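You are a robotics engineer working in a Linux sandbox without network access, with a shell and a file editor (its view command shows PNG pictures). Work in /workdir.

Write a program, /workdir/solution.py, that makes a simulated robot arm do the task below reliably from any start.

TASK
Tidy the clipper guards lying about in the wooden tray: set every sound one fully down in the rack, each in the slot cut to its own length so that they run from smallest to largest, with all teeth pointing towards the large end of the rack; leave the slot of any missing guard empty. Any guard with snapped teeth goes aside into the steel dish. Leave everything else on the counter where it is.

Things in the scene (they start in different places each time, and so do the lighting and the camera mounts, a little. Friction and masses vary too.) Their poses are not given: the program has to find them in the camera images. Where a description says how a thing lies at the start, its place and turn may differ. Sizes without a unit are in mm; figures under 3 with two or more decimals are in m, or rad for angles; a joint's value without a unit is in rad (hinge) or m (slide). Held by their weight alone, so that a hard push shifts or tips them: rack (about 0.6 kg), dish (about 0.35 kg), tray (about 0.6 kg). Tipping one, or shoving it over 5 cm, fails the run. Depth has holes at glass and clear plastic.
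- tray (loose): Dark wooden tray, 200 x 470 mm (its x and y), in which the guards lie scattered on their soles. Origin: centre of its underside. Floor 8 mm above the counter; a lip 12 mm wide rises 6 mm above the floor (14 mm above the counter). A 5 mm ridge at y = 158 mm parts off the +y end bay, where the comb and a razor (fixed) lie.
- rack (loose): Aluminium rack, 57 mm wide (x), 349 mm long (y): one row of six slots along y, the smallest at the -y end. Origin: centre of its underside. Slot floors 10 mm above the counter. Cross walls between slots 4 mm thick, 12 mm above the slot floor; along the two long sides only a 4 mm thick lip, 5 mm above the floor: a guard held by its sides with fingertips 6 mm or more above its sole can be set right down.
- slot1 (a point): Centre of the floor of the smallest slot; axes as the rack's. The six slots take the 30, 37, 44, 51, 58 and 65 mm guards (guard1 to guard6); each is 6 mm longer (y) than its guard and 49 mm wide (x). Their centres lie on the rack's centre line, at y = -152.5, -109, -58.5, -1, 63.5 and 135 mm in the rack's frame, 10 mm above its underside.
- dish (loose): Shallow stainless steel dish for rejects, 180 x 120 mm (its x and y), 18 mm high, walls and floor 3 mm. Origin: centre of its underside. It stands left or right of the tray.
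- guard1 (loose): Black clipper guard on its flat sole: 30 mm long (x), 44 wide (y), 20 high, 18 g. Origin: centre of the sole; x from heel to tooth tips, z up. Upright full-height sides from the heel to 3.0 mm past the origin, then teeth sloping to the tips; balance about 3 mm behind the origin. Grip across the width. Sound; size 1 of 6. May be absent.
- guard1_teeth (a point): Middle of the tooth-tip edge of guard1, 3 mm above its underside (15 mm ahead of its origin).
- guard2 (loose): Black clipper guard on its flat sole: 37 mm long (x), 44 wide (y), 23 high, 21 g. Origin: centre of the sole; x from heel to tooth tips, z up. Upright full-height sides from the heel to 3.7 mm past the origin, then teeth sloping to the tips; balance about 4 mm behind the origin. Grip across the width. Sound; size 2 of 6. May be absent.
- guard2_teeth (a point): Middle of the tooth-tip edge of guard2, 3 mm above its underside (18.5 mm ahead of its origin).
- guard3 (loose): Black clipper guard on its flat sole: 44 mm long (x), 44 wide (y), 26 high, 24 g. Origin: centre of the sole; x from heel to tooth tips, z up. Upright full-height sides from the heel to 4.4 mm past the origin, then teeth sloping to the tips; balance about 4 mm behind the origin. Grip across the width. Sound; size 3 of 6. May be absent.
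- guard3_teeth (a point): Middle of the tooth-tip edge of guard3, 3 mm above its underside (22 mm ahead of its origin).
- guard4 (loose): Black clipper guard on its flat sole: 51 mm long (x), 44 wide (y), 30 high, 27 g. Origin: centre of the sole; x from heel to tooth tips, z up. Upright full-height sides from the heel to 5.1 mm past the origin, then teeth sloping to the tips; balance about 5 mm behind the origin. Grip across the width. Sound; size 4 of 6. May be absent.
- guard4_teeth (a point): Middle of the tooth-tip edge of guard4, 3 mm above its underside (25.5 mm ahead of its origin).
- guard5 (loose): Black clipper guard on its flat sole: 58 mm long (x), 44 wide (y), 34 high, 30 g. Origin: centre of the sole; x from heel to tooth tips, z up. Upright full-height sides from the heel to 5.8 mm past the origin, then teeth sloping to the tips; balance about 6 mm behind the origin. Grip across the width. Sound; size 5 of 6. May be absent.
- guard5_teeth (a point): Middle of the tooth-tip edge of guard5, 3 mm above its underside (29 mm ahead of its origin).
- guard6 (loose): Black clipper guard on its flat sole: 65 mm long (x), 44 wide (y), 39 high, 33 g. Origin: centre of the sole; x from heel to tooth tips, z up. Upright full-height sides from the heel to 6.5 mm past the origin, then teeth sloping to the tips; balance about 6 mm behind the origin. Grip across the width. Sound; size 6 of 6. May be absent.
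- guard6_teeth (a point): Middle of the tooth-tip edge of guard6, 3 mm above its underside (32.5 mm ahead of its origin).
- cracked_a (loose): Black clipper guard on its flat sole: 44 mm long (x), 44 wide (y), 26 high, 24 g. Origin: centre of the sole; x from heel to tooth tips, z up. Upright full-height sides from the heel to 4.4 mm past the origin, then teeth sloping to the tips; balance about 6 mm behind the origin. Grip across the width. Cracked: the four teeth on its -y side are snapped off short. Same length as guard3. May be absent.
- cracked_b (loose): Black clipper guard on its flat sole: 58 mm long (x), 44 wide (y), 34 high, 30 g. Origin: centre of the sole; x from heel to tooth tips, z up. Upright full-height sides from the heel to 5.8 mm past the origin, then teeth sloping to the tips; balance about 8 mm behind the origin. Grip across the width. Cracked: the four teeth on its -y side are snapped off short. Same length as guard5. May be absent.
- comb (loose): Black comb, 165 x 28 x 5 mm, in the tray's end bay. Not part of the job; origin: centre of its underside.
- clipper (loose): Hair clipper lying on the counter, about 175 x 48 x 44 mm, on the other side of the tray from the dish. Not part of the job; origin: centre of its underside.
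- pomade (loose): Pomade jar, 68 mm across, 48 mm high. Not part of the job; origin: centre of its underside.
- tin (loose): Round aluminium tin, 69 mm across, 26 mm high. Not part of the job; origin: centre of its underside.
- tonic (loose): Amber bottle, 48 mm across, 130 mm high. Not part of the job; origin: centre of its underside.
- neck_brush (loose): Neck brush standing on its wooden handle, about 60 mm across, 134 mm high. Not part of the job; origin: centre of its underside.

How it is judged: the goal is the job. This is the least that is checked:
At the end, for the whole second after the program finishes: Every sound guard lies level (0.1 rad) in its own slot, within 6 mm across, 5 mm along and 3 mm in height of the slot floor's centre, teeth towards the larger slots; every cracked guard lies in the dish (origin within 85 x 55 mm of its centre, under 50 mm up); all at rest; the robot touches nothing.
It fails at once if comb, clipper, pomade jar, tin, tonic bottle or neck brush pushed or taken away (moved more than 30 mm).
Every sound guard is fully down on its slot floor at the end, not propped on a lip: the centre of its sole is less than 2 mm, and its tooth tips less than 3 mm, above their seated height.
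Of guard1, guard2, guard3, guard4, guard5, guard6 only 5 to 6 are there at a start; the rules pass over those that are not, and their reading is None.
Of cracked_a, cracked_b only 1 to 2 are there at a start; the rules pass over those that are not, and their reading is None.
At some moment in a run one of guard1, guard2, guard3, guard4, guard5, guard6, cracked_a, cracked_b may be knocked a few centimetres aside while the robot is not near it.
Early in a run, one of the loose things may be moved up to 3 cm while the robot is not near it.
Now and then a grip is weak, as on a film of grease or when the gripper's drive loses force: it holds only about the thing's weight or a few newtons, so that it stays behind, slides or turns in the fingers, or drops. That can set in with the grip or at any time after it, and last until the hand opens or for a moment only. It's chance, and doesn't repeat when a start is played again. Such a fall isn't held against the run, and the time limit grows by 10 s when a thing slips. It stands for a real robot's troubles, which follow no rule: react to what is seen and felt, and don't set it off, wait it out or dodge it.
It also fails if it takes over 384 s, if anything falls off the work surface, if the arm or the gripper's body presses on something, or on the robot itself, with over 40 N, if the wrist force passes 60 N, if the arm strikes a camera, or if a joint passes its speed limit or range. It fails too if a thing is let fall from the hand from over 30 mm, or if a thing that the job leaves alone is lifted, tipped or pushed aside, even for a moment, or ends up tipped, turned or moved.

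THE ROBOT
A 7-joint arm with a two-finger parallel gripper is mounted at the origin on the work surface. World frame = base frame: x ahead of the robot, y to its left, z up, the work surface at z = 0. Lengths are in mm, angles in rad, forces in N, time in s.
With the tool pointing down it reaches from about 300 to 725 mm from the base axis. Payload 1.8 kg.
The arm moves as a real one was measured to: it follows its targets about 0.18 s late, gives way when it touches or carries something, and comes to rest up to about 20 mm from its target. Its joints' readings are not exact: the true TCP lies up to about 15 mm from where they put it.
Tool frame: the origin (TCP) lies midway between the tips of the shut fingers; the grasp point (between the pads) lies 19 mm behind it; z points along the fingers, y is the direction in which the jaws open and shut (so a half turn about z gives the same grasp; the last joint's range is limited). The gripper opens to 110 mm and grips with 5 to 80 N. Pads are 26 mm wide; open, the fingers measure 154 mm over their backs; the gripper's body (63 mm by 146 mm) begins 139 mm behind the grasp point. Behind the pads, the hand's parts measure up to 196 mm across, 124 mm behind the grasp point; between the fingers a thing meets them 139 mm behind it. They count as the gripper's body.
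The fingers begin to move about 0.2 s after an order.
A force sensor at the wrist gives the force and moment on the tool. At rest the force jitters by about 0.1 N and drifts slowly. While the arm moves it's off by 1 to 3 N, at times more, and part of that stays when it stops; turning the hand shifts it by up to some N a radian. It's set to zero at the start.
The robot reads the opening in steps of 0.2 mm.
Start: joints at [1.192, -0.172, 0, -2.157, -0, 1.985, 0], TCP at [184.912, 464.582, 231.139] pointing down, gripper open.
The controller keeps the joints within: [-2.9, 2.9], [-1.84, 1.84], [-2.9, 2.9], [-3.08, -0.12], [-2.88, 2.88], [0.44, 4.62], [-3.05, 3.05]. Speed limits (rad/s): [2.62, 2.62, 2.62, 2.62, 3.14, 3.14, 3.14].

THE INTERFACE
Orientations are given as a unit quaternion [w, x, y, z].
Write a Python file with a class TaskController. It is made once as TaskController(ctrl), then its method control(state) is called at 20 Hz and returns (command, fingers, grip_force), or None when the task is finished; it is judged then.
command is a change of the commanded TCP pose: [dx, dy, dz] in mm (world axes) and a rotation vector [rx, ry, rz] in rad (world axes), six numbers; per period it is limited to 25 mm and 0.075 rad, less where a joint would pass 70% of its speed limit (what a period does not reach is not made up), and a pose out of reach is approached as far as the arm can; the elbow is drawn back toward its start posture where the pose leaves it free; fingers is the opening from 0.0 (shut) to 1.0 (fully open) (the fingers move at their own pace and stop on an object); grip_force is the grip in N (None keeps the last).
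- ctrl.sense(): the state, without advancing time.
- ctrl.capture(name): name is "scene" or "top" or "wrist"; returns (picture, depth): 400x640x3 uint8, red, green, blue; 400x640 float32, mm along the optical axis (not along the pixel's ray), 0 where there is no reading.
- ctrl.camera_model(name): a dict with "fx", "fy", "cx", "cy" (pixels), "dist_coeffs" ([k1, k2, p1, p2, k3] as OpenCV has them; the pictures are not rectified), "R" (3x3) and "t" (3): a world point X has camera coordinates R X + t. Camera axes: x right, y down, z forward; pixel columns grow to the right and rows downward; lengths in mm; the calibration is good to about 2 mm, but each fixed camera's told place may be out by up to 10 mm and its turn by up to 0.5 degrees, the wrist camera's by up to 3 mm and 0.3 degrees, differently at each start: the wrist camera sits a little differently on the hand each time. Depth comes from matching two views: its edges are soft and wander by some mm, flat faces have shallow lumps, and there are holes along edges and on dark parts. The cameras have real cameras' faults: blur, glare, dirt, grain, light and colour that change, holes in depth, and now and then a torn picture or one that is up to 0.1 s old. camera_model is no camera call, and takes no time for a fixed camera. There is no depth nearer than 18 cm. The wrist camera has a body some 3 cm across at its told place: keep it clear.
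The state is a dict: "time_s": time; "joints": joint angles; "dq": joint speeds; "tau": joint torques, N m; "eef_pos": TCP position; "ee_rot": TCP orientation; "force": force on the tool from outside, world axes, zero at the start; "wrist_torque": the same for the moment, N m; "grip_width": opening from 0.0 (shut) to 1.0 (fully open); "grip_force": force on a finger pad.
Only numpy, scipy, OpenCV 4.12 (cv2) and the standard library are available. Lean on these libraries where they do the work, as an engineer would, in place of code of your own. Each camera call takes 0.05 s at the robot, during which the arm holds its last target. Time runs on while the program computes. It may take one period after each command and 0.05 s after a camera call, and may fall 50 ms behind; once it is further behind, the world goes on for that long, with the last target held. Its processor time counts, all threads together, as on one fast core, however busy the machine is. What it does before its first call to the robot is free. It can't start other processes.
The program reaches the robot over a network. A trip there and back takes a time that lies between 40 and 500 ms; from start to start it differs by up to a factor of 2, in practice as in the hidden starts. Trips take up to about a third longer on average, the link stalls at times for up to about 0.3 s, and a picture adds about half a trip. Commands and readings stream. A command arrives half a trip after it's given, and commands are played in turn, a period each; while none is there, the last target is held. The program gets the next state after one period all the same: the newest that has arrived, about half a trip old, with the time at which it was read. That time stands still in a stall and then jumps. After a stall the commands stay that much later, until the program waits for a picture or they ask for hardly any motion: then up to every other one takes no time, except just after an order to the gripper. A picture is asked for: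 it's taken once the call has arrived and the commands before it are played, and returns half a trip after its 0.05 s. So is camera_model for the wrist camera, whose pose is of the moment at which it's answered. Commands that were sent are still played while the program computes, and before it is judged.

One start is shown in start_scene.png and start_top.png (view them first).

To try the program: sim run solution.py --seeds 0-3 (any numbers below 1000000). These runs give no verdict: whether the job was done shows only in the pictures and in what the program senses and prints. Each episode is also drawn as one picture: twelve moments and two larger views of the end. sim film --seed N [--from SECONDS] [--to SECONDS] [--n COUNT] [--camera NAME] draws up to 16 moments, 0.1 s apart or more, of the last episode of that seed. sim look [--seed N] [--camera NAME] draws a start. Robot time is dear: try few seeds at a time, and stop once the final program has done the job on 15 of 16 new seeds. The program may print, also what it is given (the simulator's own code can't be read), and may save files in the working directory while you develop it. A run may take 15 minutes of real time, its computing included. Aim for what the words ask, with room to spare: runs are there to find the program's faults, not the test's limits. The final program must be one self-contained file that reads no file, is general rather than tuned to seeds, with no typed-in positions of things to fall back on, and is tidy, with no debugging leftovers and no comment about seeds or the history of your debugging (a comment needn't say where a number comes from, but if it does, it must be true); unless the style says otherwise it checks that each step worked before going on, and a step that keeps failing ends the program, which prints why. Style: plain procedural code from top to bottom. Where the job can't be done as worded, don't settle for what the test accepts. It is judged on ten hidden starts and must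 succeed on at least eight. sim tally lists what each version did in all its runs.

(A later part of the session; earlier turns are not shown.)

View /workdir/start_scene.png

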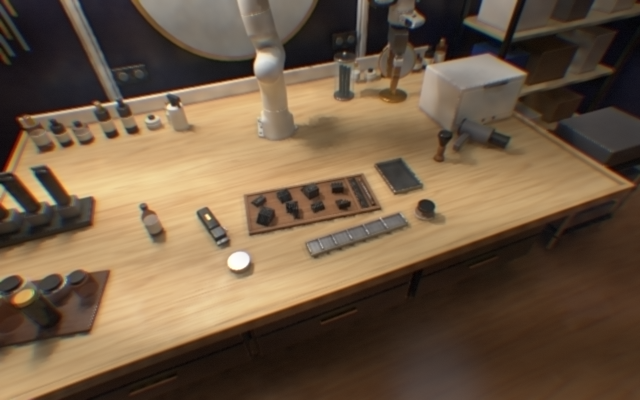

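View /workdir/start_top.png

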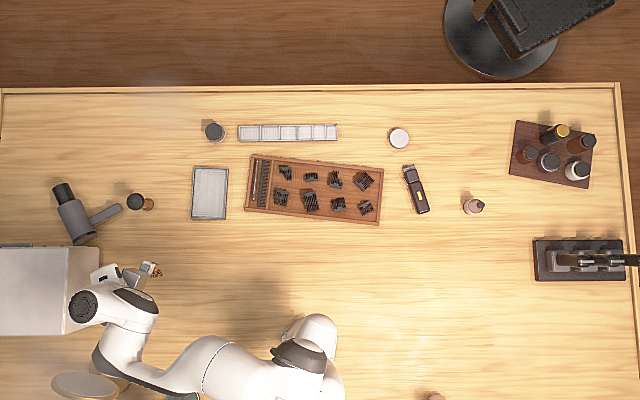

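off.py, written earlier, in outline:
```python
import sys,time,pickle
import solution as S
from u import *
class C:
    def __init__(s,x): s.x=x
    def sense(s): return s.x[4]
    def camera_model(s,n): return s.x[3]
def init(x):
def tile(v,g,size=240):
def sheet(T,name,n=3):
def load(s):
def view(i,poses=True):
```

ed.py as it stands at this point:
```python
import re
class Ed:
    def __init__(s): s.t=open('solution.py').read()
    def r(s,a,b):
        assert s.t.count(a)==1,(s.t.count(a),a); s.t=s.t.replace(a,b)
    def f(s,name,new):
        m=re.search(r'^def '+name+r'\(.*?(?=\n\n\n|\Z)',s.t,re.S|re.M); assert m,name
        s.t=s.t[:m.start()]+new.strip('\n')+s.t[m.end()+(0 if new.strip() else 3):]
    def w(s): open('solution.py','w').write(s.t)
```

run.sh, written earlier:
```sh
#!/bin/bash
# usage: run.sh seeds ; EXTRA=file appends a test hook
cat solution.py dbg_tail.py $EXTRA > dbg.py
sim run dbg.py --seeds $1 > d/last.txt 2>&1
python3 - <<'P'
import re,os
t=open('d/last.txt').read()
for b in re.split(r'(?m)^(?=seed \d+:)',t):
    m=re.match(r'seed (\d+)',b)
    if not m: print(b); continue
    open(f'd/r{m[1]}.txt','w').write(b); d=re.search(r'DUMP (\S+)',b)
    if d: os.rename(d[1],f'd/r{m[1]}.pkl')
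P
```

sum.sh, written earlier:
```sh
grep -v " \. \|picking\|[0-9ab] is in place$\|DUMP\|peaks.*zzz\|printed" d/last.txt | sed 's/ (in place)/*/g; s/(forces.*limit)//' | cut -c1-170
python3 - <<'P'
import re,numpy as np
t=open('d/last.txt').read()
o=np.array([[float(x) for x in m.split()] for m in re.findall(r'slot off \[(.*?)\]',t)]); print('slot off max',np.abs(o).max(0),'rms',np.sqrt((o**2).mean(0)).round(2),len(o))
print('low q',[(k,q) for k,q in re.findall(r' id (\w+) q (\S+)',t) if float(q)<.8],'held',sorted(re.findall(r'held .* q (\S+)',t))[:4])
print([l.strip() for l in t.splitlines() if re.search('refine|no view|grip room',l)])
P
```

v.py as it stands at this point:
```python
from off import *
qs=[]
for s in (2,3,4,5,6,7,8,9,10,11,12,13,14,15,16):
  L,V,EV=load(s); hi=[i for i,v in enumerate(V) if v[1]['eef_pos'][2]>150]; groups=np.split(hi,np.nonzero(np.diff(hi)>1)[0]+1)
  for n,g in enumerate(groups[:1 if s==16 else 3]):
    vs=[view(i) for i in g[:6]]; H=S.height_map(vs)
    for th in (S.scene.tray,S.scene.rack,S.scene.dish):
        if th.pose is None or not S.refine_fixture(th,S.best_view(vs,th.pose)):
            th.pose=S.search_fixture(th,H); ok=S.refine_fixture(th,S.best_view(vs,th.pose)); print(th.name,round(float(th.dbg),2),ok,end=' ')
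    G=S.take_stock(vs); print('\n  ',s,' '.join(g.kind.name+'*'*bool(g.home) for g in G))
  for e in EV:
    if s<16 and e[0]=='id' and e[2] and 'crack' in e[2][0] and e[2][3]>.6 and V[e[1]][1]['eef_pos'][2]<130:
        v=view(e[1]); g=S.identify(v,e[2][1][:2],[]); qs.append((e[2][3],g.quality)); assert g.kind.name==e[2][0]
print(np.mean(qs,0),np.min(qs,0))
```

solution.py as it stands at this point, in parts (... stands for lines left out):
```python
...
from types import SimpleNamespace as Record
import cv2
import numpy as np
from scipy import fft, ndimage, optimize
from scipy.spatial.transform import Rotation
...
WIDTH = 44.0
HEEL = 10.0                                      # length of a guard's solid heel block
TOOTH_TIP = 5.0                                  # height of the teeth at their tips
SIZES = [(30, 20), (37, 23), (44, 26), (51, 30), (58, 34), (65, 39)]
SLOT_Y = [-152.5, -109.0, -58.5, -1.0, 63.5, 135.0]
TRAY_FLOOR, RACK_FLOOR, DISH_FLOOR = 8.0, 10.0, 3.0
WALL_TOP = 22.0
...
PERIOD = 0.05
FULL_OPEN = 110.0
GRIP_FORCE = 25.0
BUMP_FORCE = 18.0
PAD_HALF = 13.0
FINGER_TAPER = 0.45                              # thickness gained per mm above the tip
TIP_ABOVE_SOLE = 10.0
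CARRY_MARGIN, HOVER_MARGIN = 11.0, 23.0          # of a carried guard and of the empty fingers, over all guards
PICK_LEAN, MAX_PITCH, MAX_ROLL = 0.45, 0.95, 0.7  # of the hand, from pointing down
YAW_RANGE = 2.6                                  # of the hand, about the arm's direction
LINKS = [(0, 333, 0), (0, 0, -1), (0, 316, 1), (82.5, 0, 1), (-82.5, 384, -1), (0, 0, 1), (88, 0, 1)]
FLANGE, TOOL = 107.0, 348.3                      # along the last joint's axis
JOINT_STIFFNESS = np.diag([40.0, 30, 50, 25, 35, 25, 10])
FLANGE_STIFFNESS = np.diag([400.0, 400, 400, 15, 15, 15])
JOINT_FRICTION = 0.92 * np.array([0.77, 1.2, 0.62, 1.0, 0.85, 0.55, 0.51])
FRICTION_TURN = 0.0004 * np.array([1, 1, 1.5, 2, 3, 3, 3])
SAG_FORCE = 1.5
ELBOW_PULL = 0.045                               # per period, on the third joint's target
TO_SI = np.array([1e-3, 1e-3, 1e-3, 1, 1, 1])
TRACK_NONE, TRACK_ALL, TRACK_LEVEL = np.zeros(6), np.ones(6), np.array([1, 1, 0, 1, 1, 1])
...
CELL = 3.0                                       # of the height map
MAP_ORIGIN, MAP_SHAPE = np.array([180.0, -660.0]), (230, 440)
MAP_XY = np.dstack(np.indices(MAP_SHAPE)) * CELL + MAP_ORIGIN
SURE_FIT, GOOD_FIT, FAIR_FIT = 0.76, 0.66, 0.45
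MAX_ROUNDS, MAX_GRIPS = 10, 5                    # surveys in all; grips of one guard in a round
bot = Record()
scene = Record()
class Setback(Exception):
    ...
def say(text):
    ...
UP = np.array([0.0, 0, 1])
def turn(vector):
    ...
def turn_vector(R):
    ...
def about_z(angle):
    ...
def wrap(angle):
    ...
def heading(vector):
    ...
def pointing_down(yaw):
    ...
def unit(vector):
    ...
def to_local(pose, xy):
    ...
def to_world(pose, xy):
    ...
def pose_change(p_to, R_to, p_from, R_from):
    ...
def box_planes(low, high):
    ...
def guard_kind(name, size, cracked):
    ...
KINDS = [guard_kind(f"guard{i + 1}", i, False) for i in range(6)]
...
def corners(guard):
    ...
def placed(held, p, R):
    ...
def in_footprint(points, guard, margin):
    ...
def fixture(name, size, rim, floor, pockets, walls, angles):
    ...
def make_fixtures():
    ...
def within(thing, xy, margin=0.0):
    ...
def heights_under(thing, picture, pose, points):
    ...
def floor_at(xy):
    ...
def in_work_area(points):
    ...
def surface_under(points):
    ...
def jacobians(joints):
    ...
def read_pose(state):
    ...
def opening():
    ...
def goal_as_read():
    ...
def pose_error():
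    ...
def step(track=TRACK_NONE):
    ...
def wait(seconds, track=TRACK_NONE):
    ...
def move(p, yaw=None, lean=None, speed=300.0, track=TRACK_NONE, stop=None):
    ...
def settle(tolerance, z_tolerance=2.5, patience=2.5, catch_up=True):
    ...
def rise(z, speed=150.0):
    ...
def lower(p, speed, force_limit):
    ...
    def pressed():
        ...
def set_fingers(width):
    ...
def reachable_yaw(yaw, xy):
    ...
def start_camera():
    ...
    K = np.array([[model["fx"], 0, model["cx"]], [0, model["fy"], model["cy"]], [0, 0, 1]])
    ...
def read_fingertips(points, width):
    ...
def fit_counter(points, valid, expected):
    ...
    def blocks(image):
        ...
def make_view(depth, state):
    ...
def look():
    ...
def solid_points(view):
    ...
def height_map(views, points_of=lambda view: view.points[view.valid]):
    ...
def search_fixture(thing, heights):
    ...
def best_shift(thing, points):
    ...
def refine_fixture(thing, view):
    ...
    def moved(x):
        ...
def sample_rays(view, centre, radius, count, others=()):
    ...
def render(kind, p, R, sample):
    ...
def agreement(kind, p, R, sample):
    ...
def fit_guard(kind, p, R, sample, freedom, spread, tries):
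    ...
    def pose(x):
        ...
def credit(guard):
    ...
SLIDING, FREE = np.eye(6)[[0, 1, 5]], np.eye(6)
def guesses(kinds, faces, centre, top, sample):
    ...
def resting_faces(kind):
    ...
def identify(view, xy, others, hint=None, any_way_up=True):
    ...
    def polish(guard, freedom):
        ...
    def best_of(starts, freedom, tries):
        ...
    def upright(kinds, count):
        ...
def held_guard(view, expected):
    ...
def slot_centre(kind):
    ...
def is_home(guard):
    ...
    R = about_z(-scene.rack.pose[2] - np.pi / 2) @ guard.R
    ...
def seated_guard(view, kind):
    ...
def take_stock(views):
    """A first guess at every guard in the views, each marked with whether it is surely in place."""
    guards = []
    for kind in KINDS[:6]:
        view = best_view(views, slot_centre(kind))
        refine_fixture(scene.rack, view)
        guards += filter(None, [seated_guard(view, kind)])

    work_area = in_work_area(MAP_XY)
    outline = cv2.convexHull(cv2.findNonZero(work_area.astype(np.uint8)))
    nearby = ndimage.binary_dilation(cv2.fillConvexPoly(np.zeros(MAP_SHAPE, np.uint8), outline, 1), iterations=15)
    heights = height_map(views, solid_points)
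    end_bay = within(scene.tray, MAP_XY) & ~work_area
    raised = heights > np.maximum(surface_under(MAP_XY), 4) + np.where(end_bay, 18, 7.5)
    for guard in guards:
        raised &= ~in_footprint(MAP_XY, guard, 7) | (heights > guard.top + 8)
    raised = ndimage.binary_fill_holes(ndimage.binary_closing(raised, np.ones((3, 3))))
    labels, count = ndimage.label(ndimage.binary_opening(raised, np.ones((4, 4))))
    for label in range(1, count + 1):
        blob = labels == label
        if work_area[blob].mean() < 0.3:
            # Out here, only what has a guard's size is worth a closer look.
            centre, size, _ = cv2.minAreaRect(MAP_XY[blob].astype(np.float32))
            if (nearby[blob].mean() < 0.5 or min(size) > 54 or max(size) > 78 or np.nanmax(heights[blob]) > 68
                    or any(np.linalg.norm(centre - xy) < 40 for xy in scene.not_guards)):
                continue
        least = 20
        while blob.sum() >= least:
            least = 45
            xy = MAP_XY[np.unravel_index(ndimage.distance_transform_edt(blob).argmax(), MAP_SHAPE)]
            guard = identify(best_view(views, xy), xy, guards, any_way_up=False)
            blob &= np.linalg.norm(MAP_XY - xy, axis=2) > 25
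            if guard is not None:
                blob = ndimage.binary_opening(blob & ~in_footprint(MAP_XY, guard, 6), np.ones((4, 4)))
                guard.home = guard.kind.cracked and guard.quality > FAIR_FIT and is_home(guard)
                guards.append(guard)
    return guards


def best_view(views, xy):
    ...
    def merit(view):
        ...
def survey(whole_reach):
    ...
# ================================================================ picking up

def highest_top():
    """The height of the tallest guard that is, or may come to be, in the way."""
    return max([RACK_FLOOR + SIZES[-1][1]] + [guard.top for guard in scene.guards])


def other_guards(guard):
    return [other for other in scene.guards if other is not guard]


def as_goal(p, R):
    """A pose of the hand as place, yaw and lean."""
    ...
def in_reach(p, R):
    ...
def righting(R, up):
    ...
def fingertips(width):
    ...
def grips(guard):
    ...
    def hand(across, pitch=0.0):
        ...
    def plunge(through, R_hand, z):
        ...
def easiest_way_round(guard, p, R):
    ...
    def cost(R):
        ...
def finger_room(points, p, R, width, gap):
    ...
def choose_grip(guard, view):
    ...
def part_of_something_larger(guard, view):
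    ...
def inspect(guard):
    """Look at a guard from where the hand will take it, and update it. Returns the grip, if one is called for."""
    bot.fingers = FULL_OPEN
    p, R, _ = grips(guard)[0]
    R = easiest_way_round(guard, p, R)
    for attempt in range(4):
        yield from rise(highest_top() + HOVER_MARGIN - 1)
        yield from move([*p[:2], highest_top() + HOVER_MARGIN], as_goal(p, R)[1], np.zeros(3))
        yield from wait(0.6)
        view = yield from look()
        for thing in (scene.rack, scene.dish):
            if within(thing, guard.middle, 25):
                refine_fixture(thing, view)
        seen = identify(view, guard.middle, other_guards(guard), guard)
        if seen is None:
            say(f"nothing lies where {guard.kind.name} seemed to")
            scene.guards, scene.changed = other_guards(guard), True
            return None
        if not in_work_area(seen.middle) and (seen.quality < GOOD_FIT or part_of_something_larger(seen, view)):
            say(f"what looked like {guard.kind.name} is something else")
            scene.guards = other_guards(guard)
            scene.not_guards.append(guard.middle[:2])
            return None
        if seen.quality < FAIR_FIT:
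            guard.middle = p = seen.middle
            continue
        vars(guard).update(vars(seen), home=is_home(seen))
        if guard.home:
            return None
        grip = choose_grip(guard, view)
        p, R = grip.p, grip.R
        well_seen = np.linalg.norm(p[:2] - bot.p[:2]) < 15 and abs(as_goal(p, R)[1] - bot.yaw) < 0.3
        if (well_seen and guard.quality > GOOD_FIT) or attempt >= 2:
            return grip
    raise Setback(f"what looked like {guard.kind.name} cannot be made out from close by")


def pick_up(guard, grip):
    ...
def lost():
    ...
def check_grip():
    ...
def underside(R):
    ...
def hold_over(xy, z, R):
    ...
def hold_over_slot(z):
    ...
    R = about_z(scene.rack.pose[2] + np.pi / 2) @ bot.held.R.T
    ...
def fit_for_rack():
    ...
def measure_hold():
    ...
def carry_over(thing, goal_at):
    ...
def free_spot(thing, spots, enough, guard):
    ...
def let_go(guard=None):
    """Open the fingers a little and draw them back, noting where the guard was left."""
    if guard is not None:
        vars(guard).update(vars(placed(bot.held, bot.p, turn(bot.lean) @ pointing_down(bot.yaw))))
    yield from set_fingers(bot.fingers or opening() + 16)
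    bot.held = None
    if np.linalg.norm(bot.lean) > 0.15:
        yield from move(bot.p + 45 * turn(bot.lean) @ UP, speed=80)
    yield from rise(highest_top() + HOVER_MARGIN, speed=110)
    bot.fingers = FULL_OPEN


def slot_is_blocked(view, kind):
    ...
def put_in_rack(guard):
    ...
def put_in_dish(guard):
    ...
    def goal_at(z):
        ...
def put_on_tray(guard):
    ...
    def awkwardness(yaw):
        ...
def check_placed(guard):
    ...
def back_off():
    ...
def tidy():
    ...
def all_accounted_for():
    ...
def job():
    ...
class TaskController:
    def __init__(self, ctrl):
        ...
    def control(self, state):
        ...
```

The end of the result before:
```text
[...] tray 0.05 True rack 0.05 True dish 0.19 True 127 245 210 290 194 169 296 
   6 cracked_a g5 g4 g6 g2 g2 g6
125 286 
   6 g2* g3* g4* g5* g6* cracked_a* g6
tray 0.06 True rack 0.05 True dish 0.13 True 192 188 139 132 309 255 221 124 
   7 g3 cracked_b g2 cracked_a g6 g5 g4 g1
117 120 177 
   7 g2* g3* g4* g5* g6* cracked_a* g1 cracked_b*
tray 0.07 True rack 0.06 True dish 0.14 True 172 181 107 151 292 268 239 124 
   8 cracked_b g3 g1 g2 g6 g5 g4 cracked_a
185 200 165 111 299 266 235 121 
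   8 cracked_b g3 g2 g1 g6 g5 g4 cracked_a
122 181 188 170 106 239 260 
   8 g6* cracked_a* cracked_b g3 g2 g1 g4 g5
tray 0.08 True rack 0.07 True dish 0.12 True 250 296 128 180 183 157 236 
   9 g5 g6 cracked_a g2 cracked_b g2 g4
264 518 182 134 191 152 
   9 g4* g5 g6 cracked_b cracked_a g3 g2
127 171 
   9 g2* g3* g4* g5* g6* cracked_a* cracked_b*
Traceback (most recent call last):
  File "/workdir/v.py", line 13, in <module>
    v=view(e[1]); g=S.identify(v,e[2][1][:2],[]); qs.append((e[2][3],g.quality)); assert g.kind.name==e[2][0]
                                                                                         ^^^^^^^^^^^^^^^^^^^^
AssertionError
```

```bash
cd /workdir; export OMP_NUM_THREADS=1 OPENBLAS_NUM_THREADS=1; cat > v2.py <<'E'
from off import *
o=[]
for s,n in ((2,0),(6,1),(9,1)):
  L,V,EV=load(s); hi=[i for i,v in enumerate(V) if v[1]['eef_pos'][2]>150]; g=np.split(hi,np.nonzero(np.diff(hi)>1)[0]+1)[n]
  vs=[view(i) for i in g]; im=cv2.resize(cm(S.height_map(vs,S.solid_points),-3,50)[50:220],None,fx=2.5,fy=2.5,interpolation=0); view(g[0] if n else 5)
  for e in S.take_stock(vs): cv2.circle(im,(((e.p[:2]-S.MAP_ORIGIN)/3-[50,0])*2.5)[::-1].astype(int),4,(255,0,255),-1)
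  o.append(im)
cv2.imwrite('m.png',np.vstack(o))
E
python3 v2.py; sed -n '/107.9 s/,/115.0 s  c/p' d/r9.txt | cut -c1-120
```

View /workdir/m.png

```text
     107.9 s    . v23 id cracked_b q 0.76 [505.21 -74.04   8.  ] up [0. 0. 1.]
     107.9 s    . grip room -5.4 gap 65 w 58 z [ 0.  0. -1.] in guard [0. 9. 2.]
     111.9 s    . v24 id cracked_b q 0.76 [505.67 -72.63   8.  ] up [0. 0. 1.]
     111.9 s    . grip room -9.3 gap 51.0 w 44.0 z [ 0.  0. -1.] in guard [-15.5  -0.   17. ]
     115.0 s    . v25 id cracked_b q 0.79 [505.08 -73.04   8.  ] up [0. 0. 1.]
     115.0 s    . grip room -8.7 gap 51.0 w 44.0 z [ 0.  0. -1.] in guard [-15.5   0.   17. ]
     115.0 s  cracked_b is hemmed in and has to wait
```

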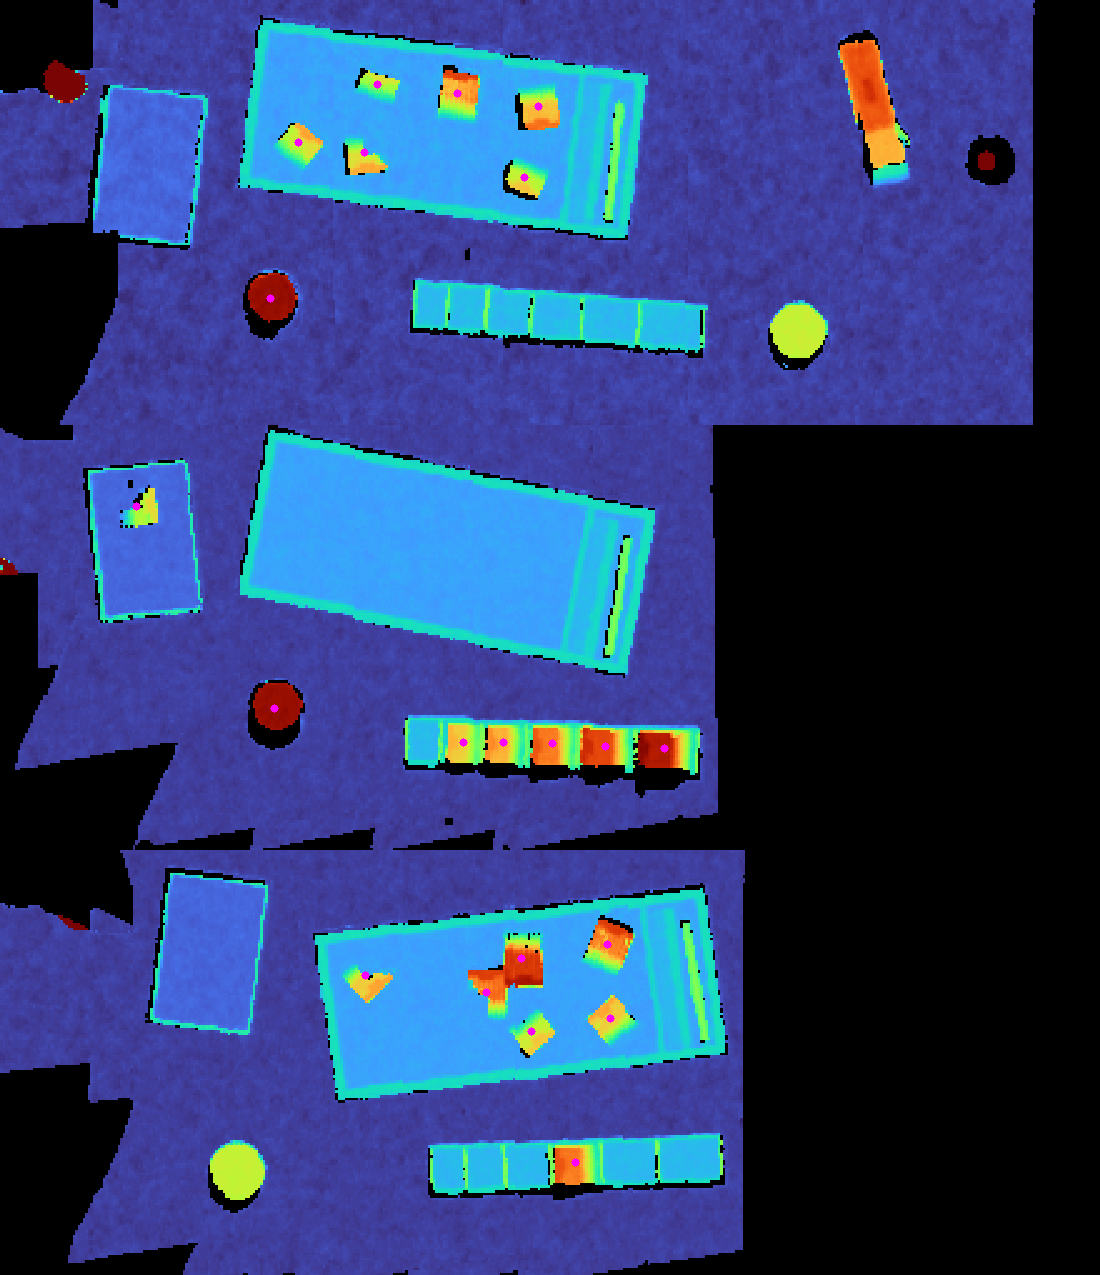

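```bash
cd /workdir; export OMP_NUM_THREADS=1 OPENBLAS_NUM_THREADS=1; grep -n "dbg\|print(" solution.py; python3 - <<'E'
from ed import Ed
e=Ed()
e.r("min(size) > 54 or max(size) > 78","min(size) > WIDTH + 3 or max(size) > 75")
e.r("PICK_LEAN, MAX_PITCH","DISH_HOVER_Z = 125.0                             # tall things may stand right next to the dish\nPICK_LEAN, MAX_PITCH")
e.r('''def other_guards(''','''def hover_z(xy):
    """The height at which the fingers may be wide open over xy."""
    return max(highest_top() + HOVER_MARGIN, DISH_HOVER_Z * within(scene.dish, xy, 10))


def other_guards(''')
e.r("""        yield from rise(highest_top() + HOVER_MARGIN - 1)
        yield from move([*p[:2], highest_top() + HOVER_MARGIN], as_goal""","""        yield from rise(hover_z(p) - 1)
        yield from move([*p[:2], hover_z(p)], as_goal""")
e.r("    yield from rise(highest_top() + HOVER_MARGIN, speed=110)","    yield from rise(hover_z(bot.p), speed=150)")
e.w()
E
sed -i "s/round(float(th.dbg),2),//; s/; assert g.kind.name==e\[2\]\[0\]/; g.kind.name==e[2][0] or print('DIFF',s,e[1],g.kind.name)/; s/for s in (2,3,4,5,6,7,8,9,10/for s in (2,3,6,9,10/" v.py; python3 v.py | sed 's/guard/g/g'
```

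```text
67:    print(f"{bot.state['time_s']:6.1f} s  {text}")
155:def in_footprint(points, guard, margin):
549:        around = around[~in_footprint(around, held, 4) | (around[:, 2] < corners(held)[:, 2].min() - 3)]
593:        raised[in_footprint(points, other, 2) & (points[:, 2] < corners(other)[:, 2].max() + 3)] = 0
781:        raised &= ~in_footprint(MAP_XY, guard, 7) | (heights > guard.top + 8)
799:                blob = ndimage.binary_opening(blob & ~in_footprint(MAP_XY, guard, 6), np.ones((4, 4)))
944:    inside = in_footprint(points, guard, 4).sum()
945:    return in_footprint(points, guard, 14).sum() - inside > 0.08 * inside
tray True rack True dish True 
   2 g1 g5 g4 g3 cracked_a g2

   2 g1* g2* g3* g4* g5* cracked_a*

   2 g1* g2* g3* g4* g5* cracked_a*
tray True rack True dish True 
   3 cracked_a g1 g6 g5 g4 g3 cracked_b

   3 g1* g3* g4* g5* g6* cracked_b cracked_a*
tray True rack True dish True 
   6 cracked_a g5 g4 g6 g2 g2

   6 g2* g3* g4* g5* g6* cracked_a*
tray True rack True dish True 
   9 g5 g6 cracked_a g2 cracked_b g2 g4

   9 g4* g5 g6 cracked_b cracked_a g3 g2

   9 g2* g3* g4* g5* g6* cracked_a* cracked_b*
DIFF 9 23 g6
DIFF 9 25 g6
tray True rack True dish True 
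   10 cracked_b g2 g6 g1 g4 g5 cracked_a

   10 g1* g2* g4* g5* g6* cracked_a* cracked_b*

   10 g1* g2* g4* g5* g6* cracked_a* cracked_b*
tray True rack True dish True 
   11 g3 cracked_a g6 g1 cracked_b g4 g5 g1

   11 g2* g4* g5* g3 cracked_a g1 g6 cracked_b*

   11 g1* g2* g3* g4* g5* g6* cracked_b* cracked_a*
tray True rack True dish True 
   12 g4 g2 g1 g6 g5 cracked_b g3

   12 g1* g2* g3* g4* g5* g6* cracked_b*
tray True rack True dish True 
   13 g6 g5 g2 cracked_a g4 g1 g2

   13 g1* g2* g3* g4* g5* g6* cracked_a*
tray True rack True dish True 
   14 g2 g1 cracked_a g6 g2 g4

   14 g1* g2* g3* g4* g6* cracked_a*

   14 g1* g2* g3* g4* g6* cracked_a*
tray True rack True dish True 
   15 g5 g2 g1 cracked_a g6 g3 g2

   15 g1* g2* g3* g4* g5* g6* cracked_a*
tray True rack True dish True 
   16 g5 g4 g3 g1 g6 cracked_b cracked_a g1
[0.788 0.78 ] [0.755 0.718]
```

```bash
cd /workdir; python3 - <<'E'
from ed import Ed
e=Ed()
e.r("""[-0.08 * length, 0, height - 3]))
        parts.append(box_planes([-half, -side, 0], [-0.19 * length, 0, height - 3]))
""","""[-0.08 * length, 0, height - 4]))
""")
e.r("SURE_FIT, GOOD_FIT, FAIR_FIT = 0.76, 0.66, 0.45","GOOD_FIT, FAIR_FIT = 0.66, 0.45                  # share of the rays that agree with a guard's model")
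e.r("    if guard.quality < SURE_FIT:\n","    if not is_sure(guard):\n")
e.r("    starts = guesses(KINDS, resting_faces, centre, top, rough)[:14] if guard.quality < SURE_FIT else []","    starts = [] if is_sure(guard) else guesses(KINDS, resting_faces, centre, top, rough)[:14]")
e.r("guard.R[2, 2] > 0.99 and guard.quality > SURE_FIT","guard.R[2, 2] > 0.99 and is_sure(guard)")
e.r('''def credit(''','''def is_sure(guard):
    """Whether a fit is beyond doubt; the ragged stubs of a cracked guard are modelled only roughly."""
    return guard.quality > (0.71 if guard.kind.cracked else 0.78)


def credit(''')
e.w()
E
cat > drop_hook.py <<'E'

_TC2=TaskController
_D=Record(n=0,open=0,armed=None,rng=None,done=0)
_carry=carry_over
def carry_over(thing,goal_at):
    if _D.rng is None: _D.rng=np.random.default_rng(int(abs(scene.tray.pose[1])*10))
    _D.n+=1
    if _D.n in (3,6):
        d=np.linalg.norm(goal_at(60)[0][:2]-bot.p[:2]); _D.armed=(goal_at(60)[0][:2],_D.rng.choice([4,25,45,d*.6]))
    return (yield from _carry(thing,goal_at))
class TaskController(_TC2):
    def control(s,st):
        r=_TC2.control(s,st)
        if r is None: return r
        if _D.armed and np.linalg.norm(bot.p[:2]-_D.armed[0])<_D.armed[1]:
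            say(f'TEST DROP {_D.armed[1]:.0f} mm before the goal'); _D.armed=None; _D.open=7
        if _D.open: _D.open-=1; return r[0],50/110,r[2]
        return r
E
EXTRA=drop_hook.py ./run.sh 7,14,16,17; bash sum.sh | cut -c1-900
```

```text

seed 7: ran (242.13 s, 12.94 s of it while the program computed)
  peaks : {'wrist_N': 2.46, 'joint_speed': 0.55}
      11.8 s  seen: guard2, cracked_b, guard2, cracked_a, guard6, guard5, guard4, guard1
      72.5 s  TEST DROP 4 mm before the goal
      73.8 s  guard4 slipped out of the fingers
      88.0 s  seen: guard1*, guard4*, guard5*, guard3, guard2, cracked_b, cracked_a, guard6
     142.2 s  TEST DROP 258 mm before the goal
     143.3 s  cracked_a slipped out of the fingers
     154.8 s  seen: guard1*, guard2*, guard4*, guard5*, guard6*, guard3, cracked_b, cracked_a
     185.8 s  cracked_b stayed behind
     239.1 s  seen: guard1*, guard2*, guard3*, guard4*, guard5*, guard6*, cracked_a*, cracked_b*
     239.1 s  done: every guard is in place
    lag 0.7583 tip [ 0.56 -0.21 -2.18]
seed 14: ran (381.77 s, 29.24 s of it while the program computed)
  peaks : {'wrist_N': 3.06, 'joint_speed': 0.54}
      12.2 s  seen: guard2, guard1, cracked_a, guard5, guard3, guard4
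      74.8 s  TEST DROP 25 mm before the goal
      76.4 s  guard6 slipped out of the fingers
      93.8 s  seen: guard3*, guard4*, guard2, guard1, cracked_a, guard6
     107.1 s  setting guard6 down on the tray for a new grip
     127.0 s  setting guard6 down on the tray for a new grip
     147.5 s  setting guard6 down on the tray for a new grip
     167.5 s  setting guard6 down on the tray for a new grip
     187.3 s  setting guard6 down on the tray for a new grip
     195.7 s  guard6 cannot be set on its sole
     209.9 s  seen: guard3*, guard4*, guard2, guard1, cracked_a, guard6
     222.1 s  setting guard6 down on the tray for a new grip
     241.9 s  setting guard6 down on the tray for a new grip
     262.0 s  setting guard6 down on the tray for a new grip
     280.9 s  setting guard6 down on the tray for a new grip
     300.0 s  setting guard6 down on the tray for a new grip
     307.4 s  guard6 cannot be set on its sole
     321.6 s  seen: guard3*, guard4*, guard2, guard1, cracked_a, guard6
     332.9 s  setting guard6 down on the tray for a new grip
     352.4 s  setting guard6 down on the tray for a new grip
     372.8 s  setting guard6 down on the tray for a new grip
    lag 0.8166 tip [-0.75  1.36 -2.11]
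seed 16: ran (236.05 s, 13.67 s of it while the program computed)
  peaks : {'wrist_N': 3.78, 'joint_speed': 0.47}
      12.0 s  seen: guard5, guard4, guard3, guard1, guard6, cracked_b, cracked_a, guard1
      66.4 s  TEST DROP 159 mm before the goal
      67.4 s  guard6 slipped out of the fingers
      82.2 s  seen: guard2*, guard5, guard4, cracked_b*, guard3, guard1, cracked_a, guard6
     138.3 s  TEST DROP 4 mm before the goal
     139.9 s  guard1 slipped out of the fingers
     152.0 s  seen: guard1*, guard2*, guard6*, guard5, guard4, cracked_b*, guard3, cracked_a*
     232.8 s  seen: guard1*, guard2*, guard3*, guard4*, guard5*, guard6*, cracked_b*, cracked_a*
     232.8 s  done: every guard is in place
    lag 0.7917000000000001 tip [-1.07  0.37 -2.68]
seed 17: ran (277.76 s, 16.68 s of it while the program computed)
  peaks : {'wrist_N': 22.59, 'joint_speed': 0.48}
      12.1 s  seen: guard1, guard5, cracked_b, guard4, guard6, guard2
      71.0 s  TEST DROP 25 mm before the goal
      72.7 s  guard4 slipped out of the fingers
      87.7 s  seen: guard2*, guard6*, guard5, guard1, cracked_b, guard4
     147.1 s  TEST DROP 25 mm before the goal
     148.7 s  guard5 slipped out of the fingers
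     161.3 s  seen: guard2*, guard4*, guard6*, guard1, cracked_b*, guard6
     184.8 s  the hand bumped into something
     185.2 s  setting guard4 down on the tray for a new grip
     204.1 s  seen: guard2*, guard4*, guard6*, guard1, cracked_b*, guard5
     253.4 s  guard1 stopped 9.5 mm above its slot's floor
     274.2 s  seen: guard1*, guard2*, guard4*, guard5*, guard6*, cracked_b*
     274.2 s  done: every guard is in place
    lag 0.8 tip [ 2.31  0.29 -3.77]
seed 7 drawn, picture: /workdir/pics/film_25_7.png
seed 14 drawn, picture: /workdir/pics/film_25_14.png
seed 16 drawn, picture: /workdir/pics/film_25_16.png
seed 17 drawn, picture: /workdir/pics/film_25_17.png
4 run
slot off max [18.77 73.8   7.54] rms [ 6.61 21.25  1.79] 21
low q [('guard4', '0.79'), ('cracked_a', '0.79'), ('cracked_a', '0.79'), ('cracked_b', '0.79'), ('cracked_b', '0.78'), ('cracked_a', '0.77'), ('guard6', '0.64')] held ['0.74', '0.78', '0.85', '0.85']
['86.9 s    . grip room 1.5 gap 51.0 w 44.0 z [ 0.  0. -1.] in guard [-6.5 -0.  14. ]', '92.5 s    . grip room inf gap 62.0 w 44.0 z [-0.15 -0.01 -0.99] in guard [-5.1 -0.  10. ]', '166.0 s    . grip room inf gap 62.0 w 44.0 z [-0.18  0.03 -0.98] in guard [-5.1 -0.  10. ]']
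```

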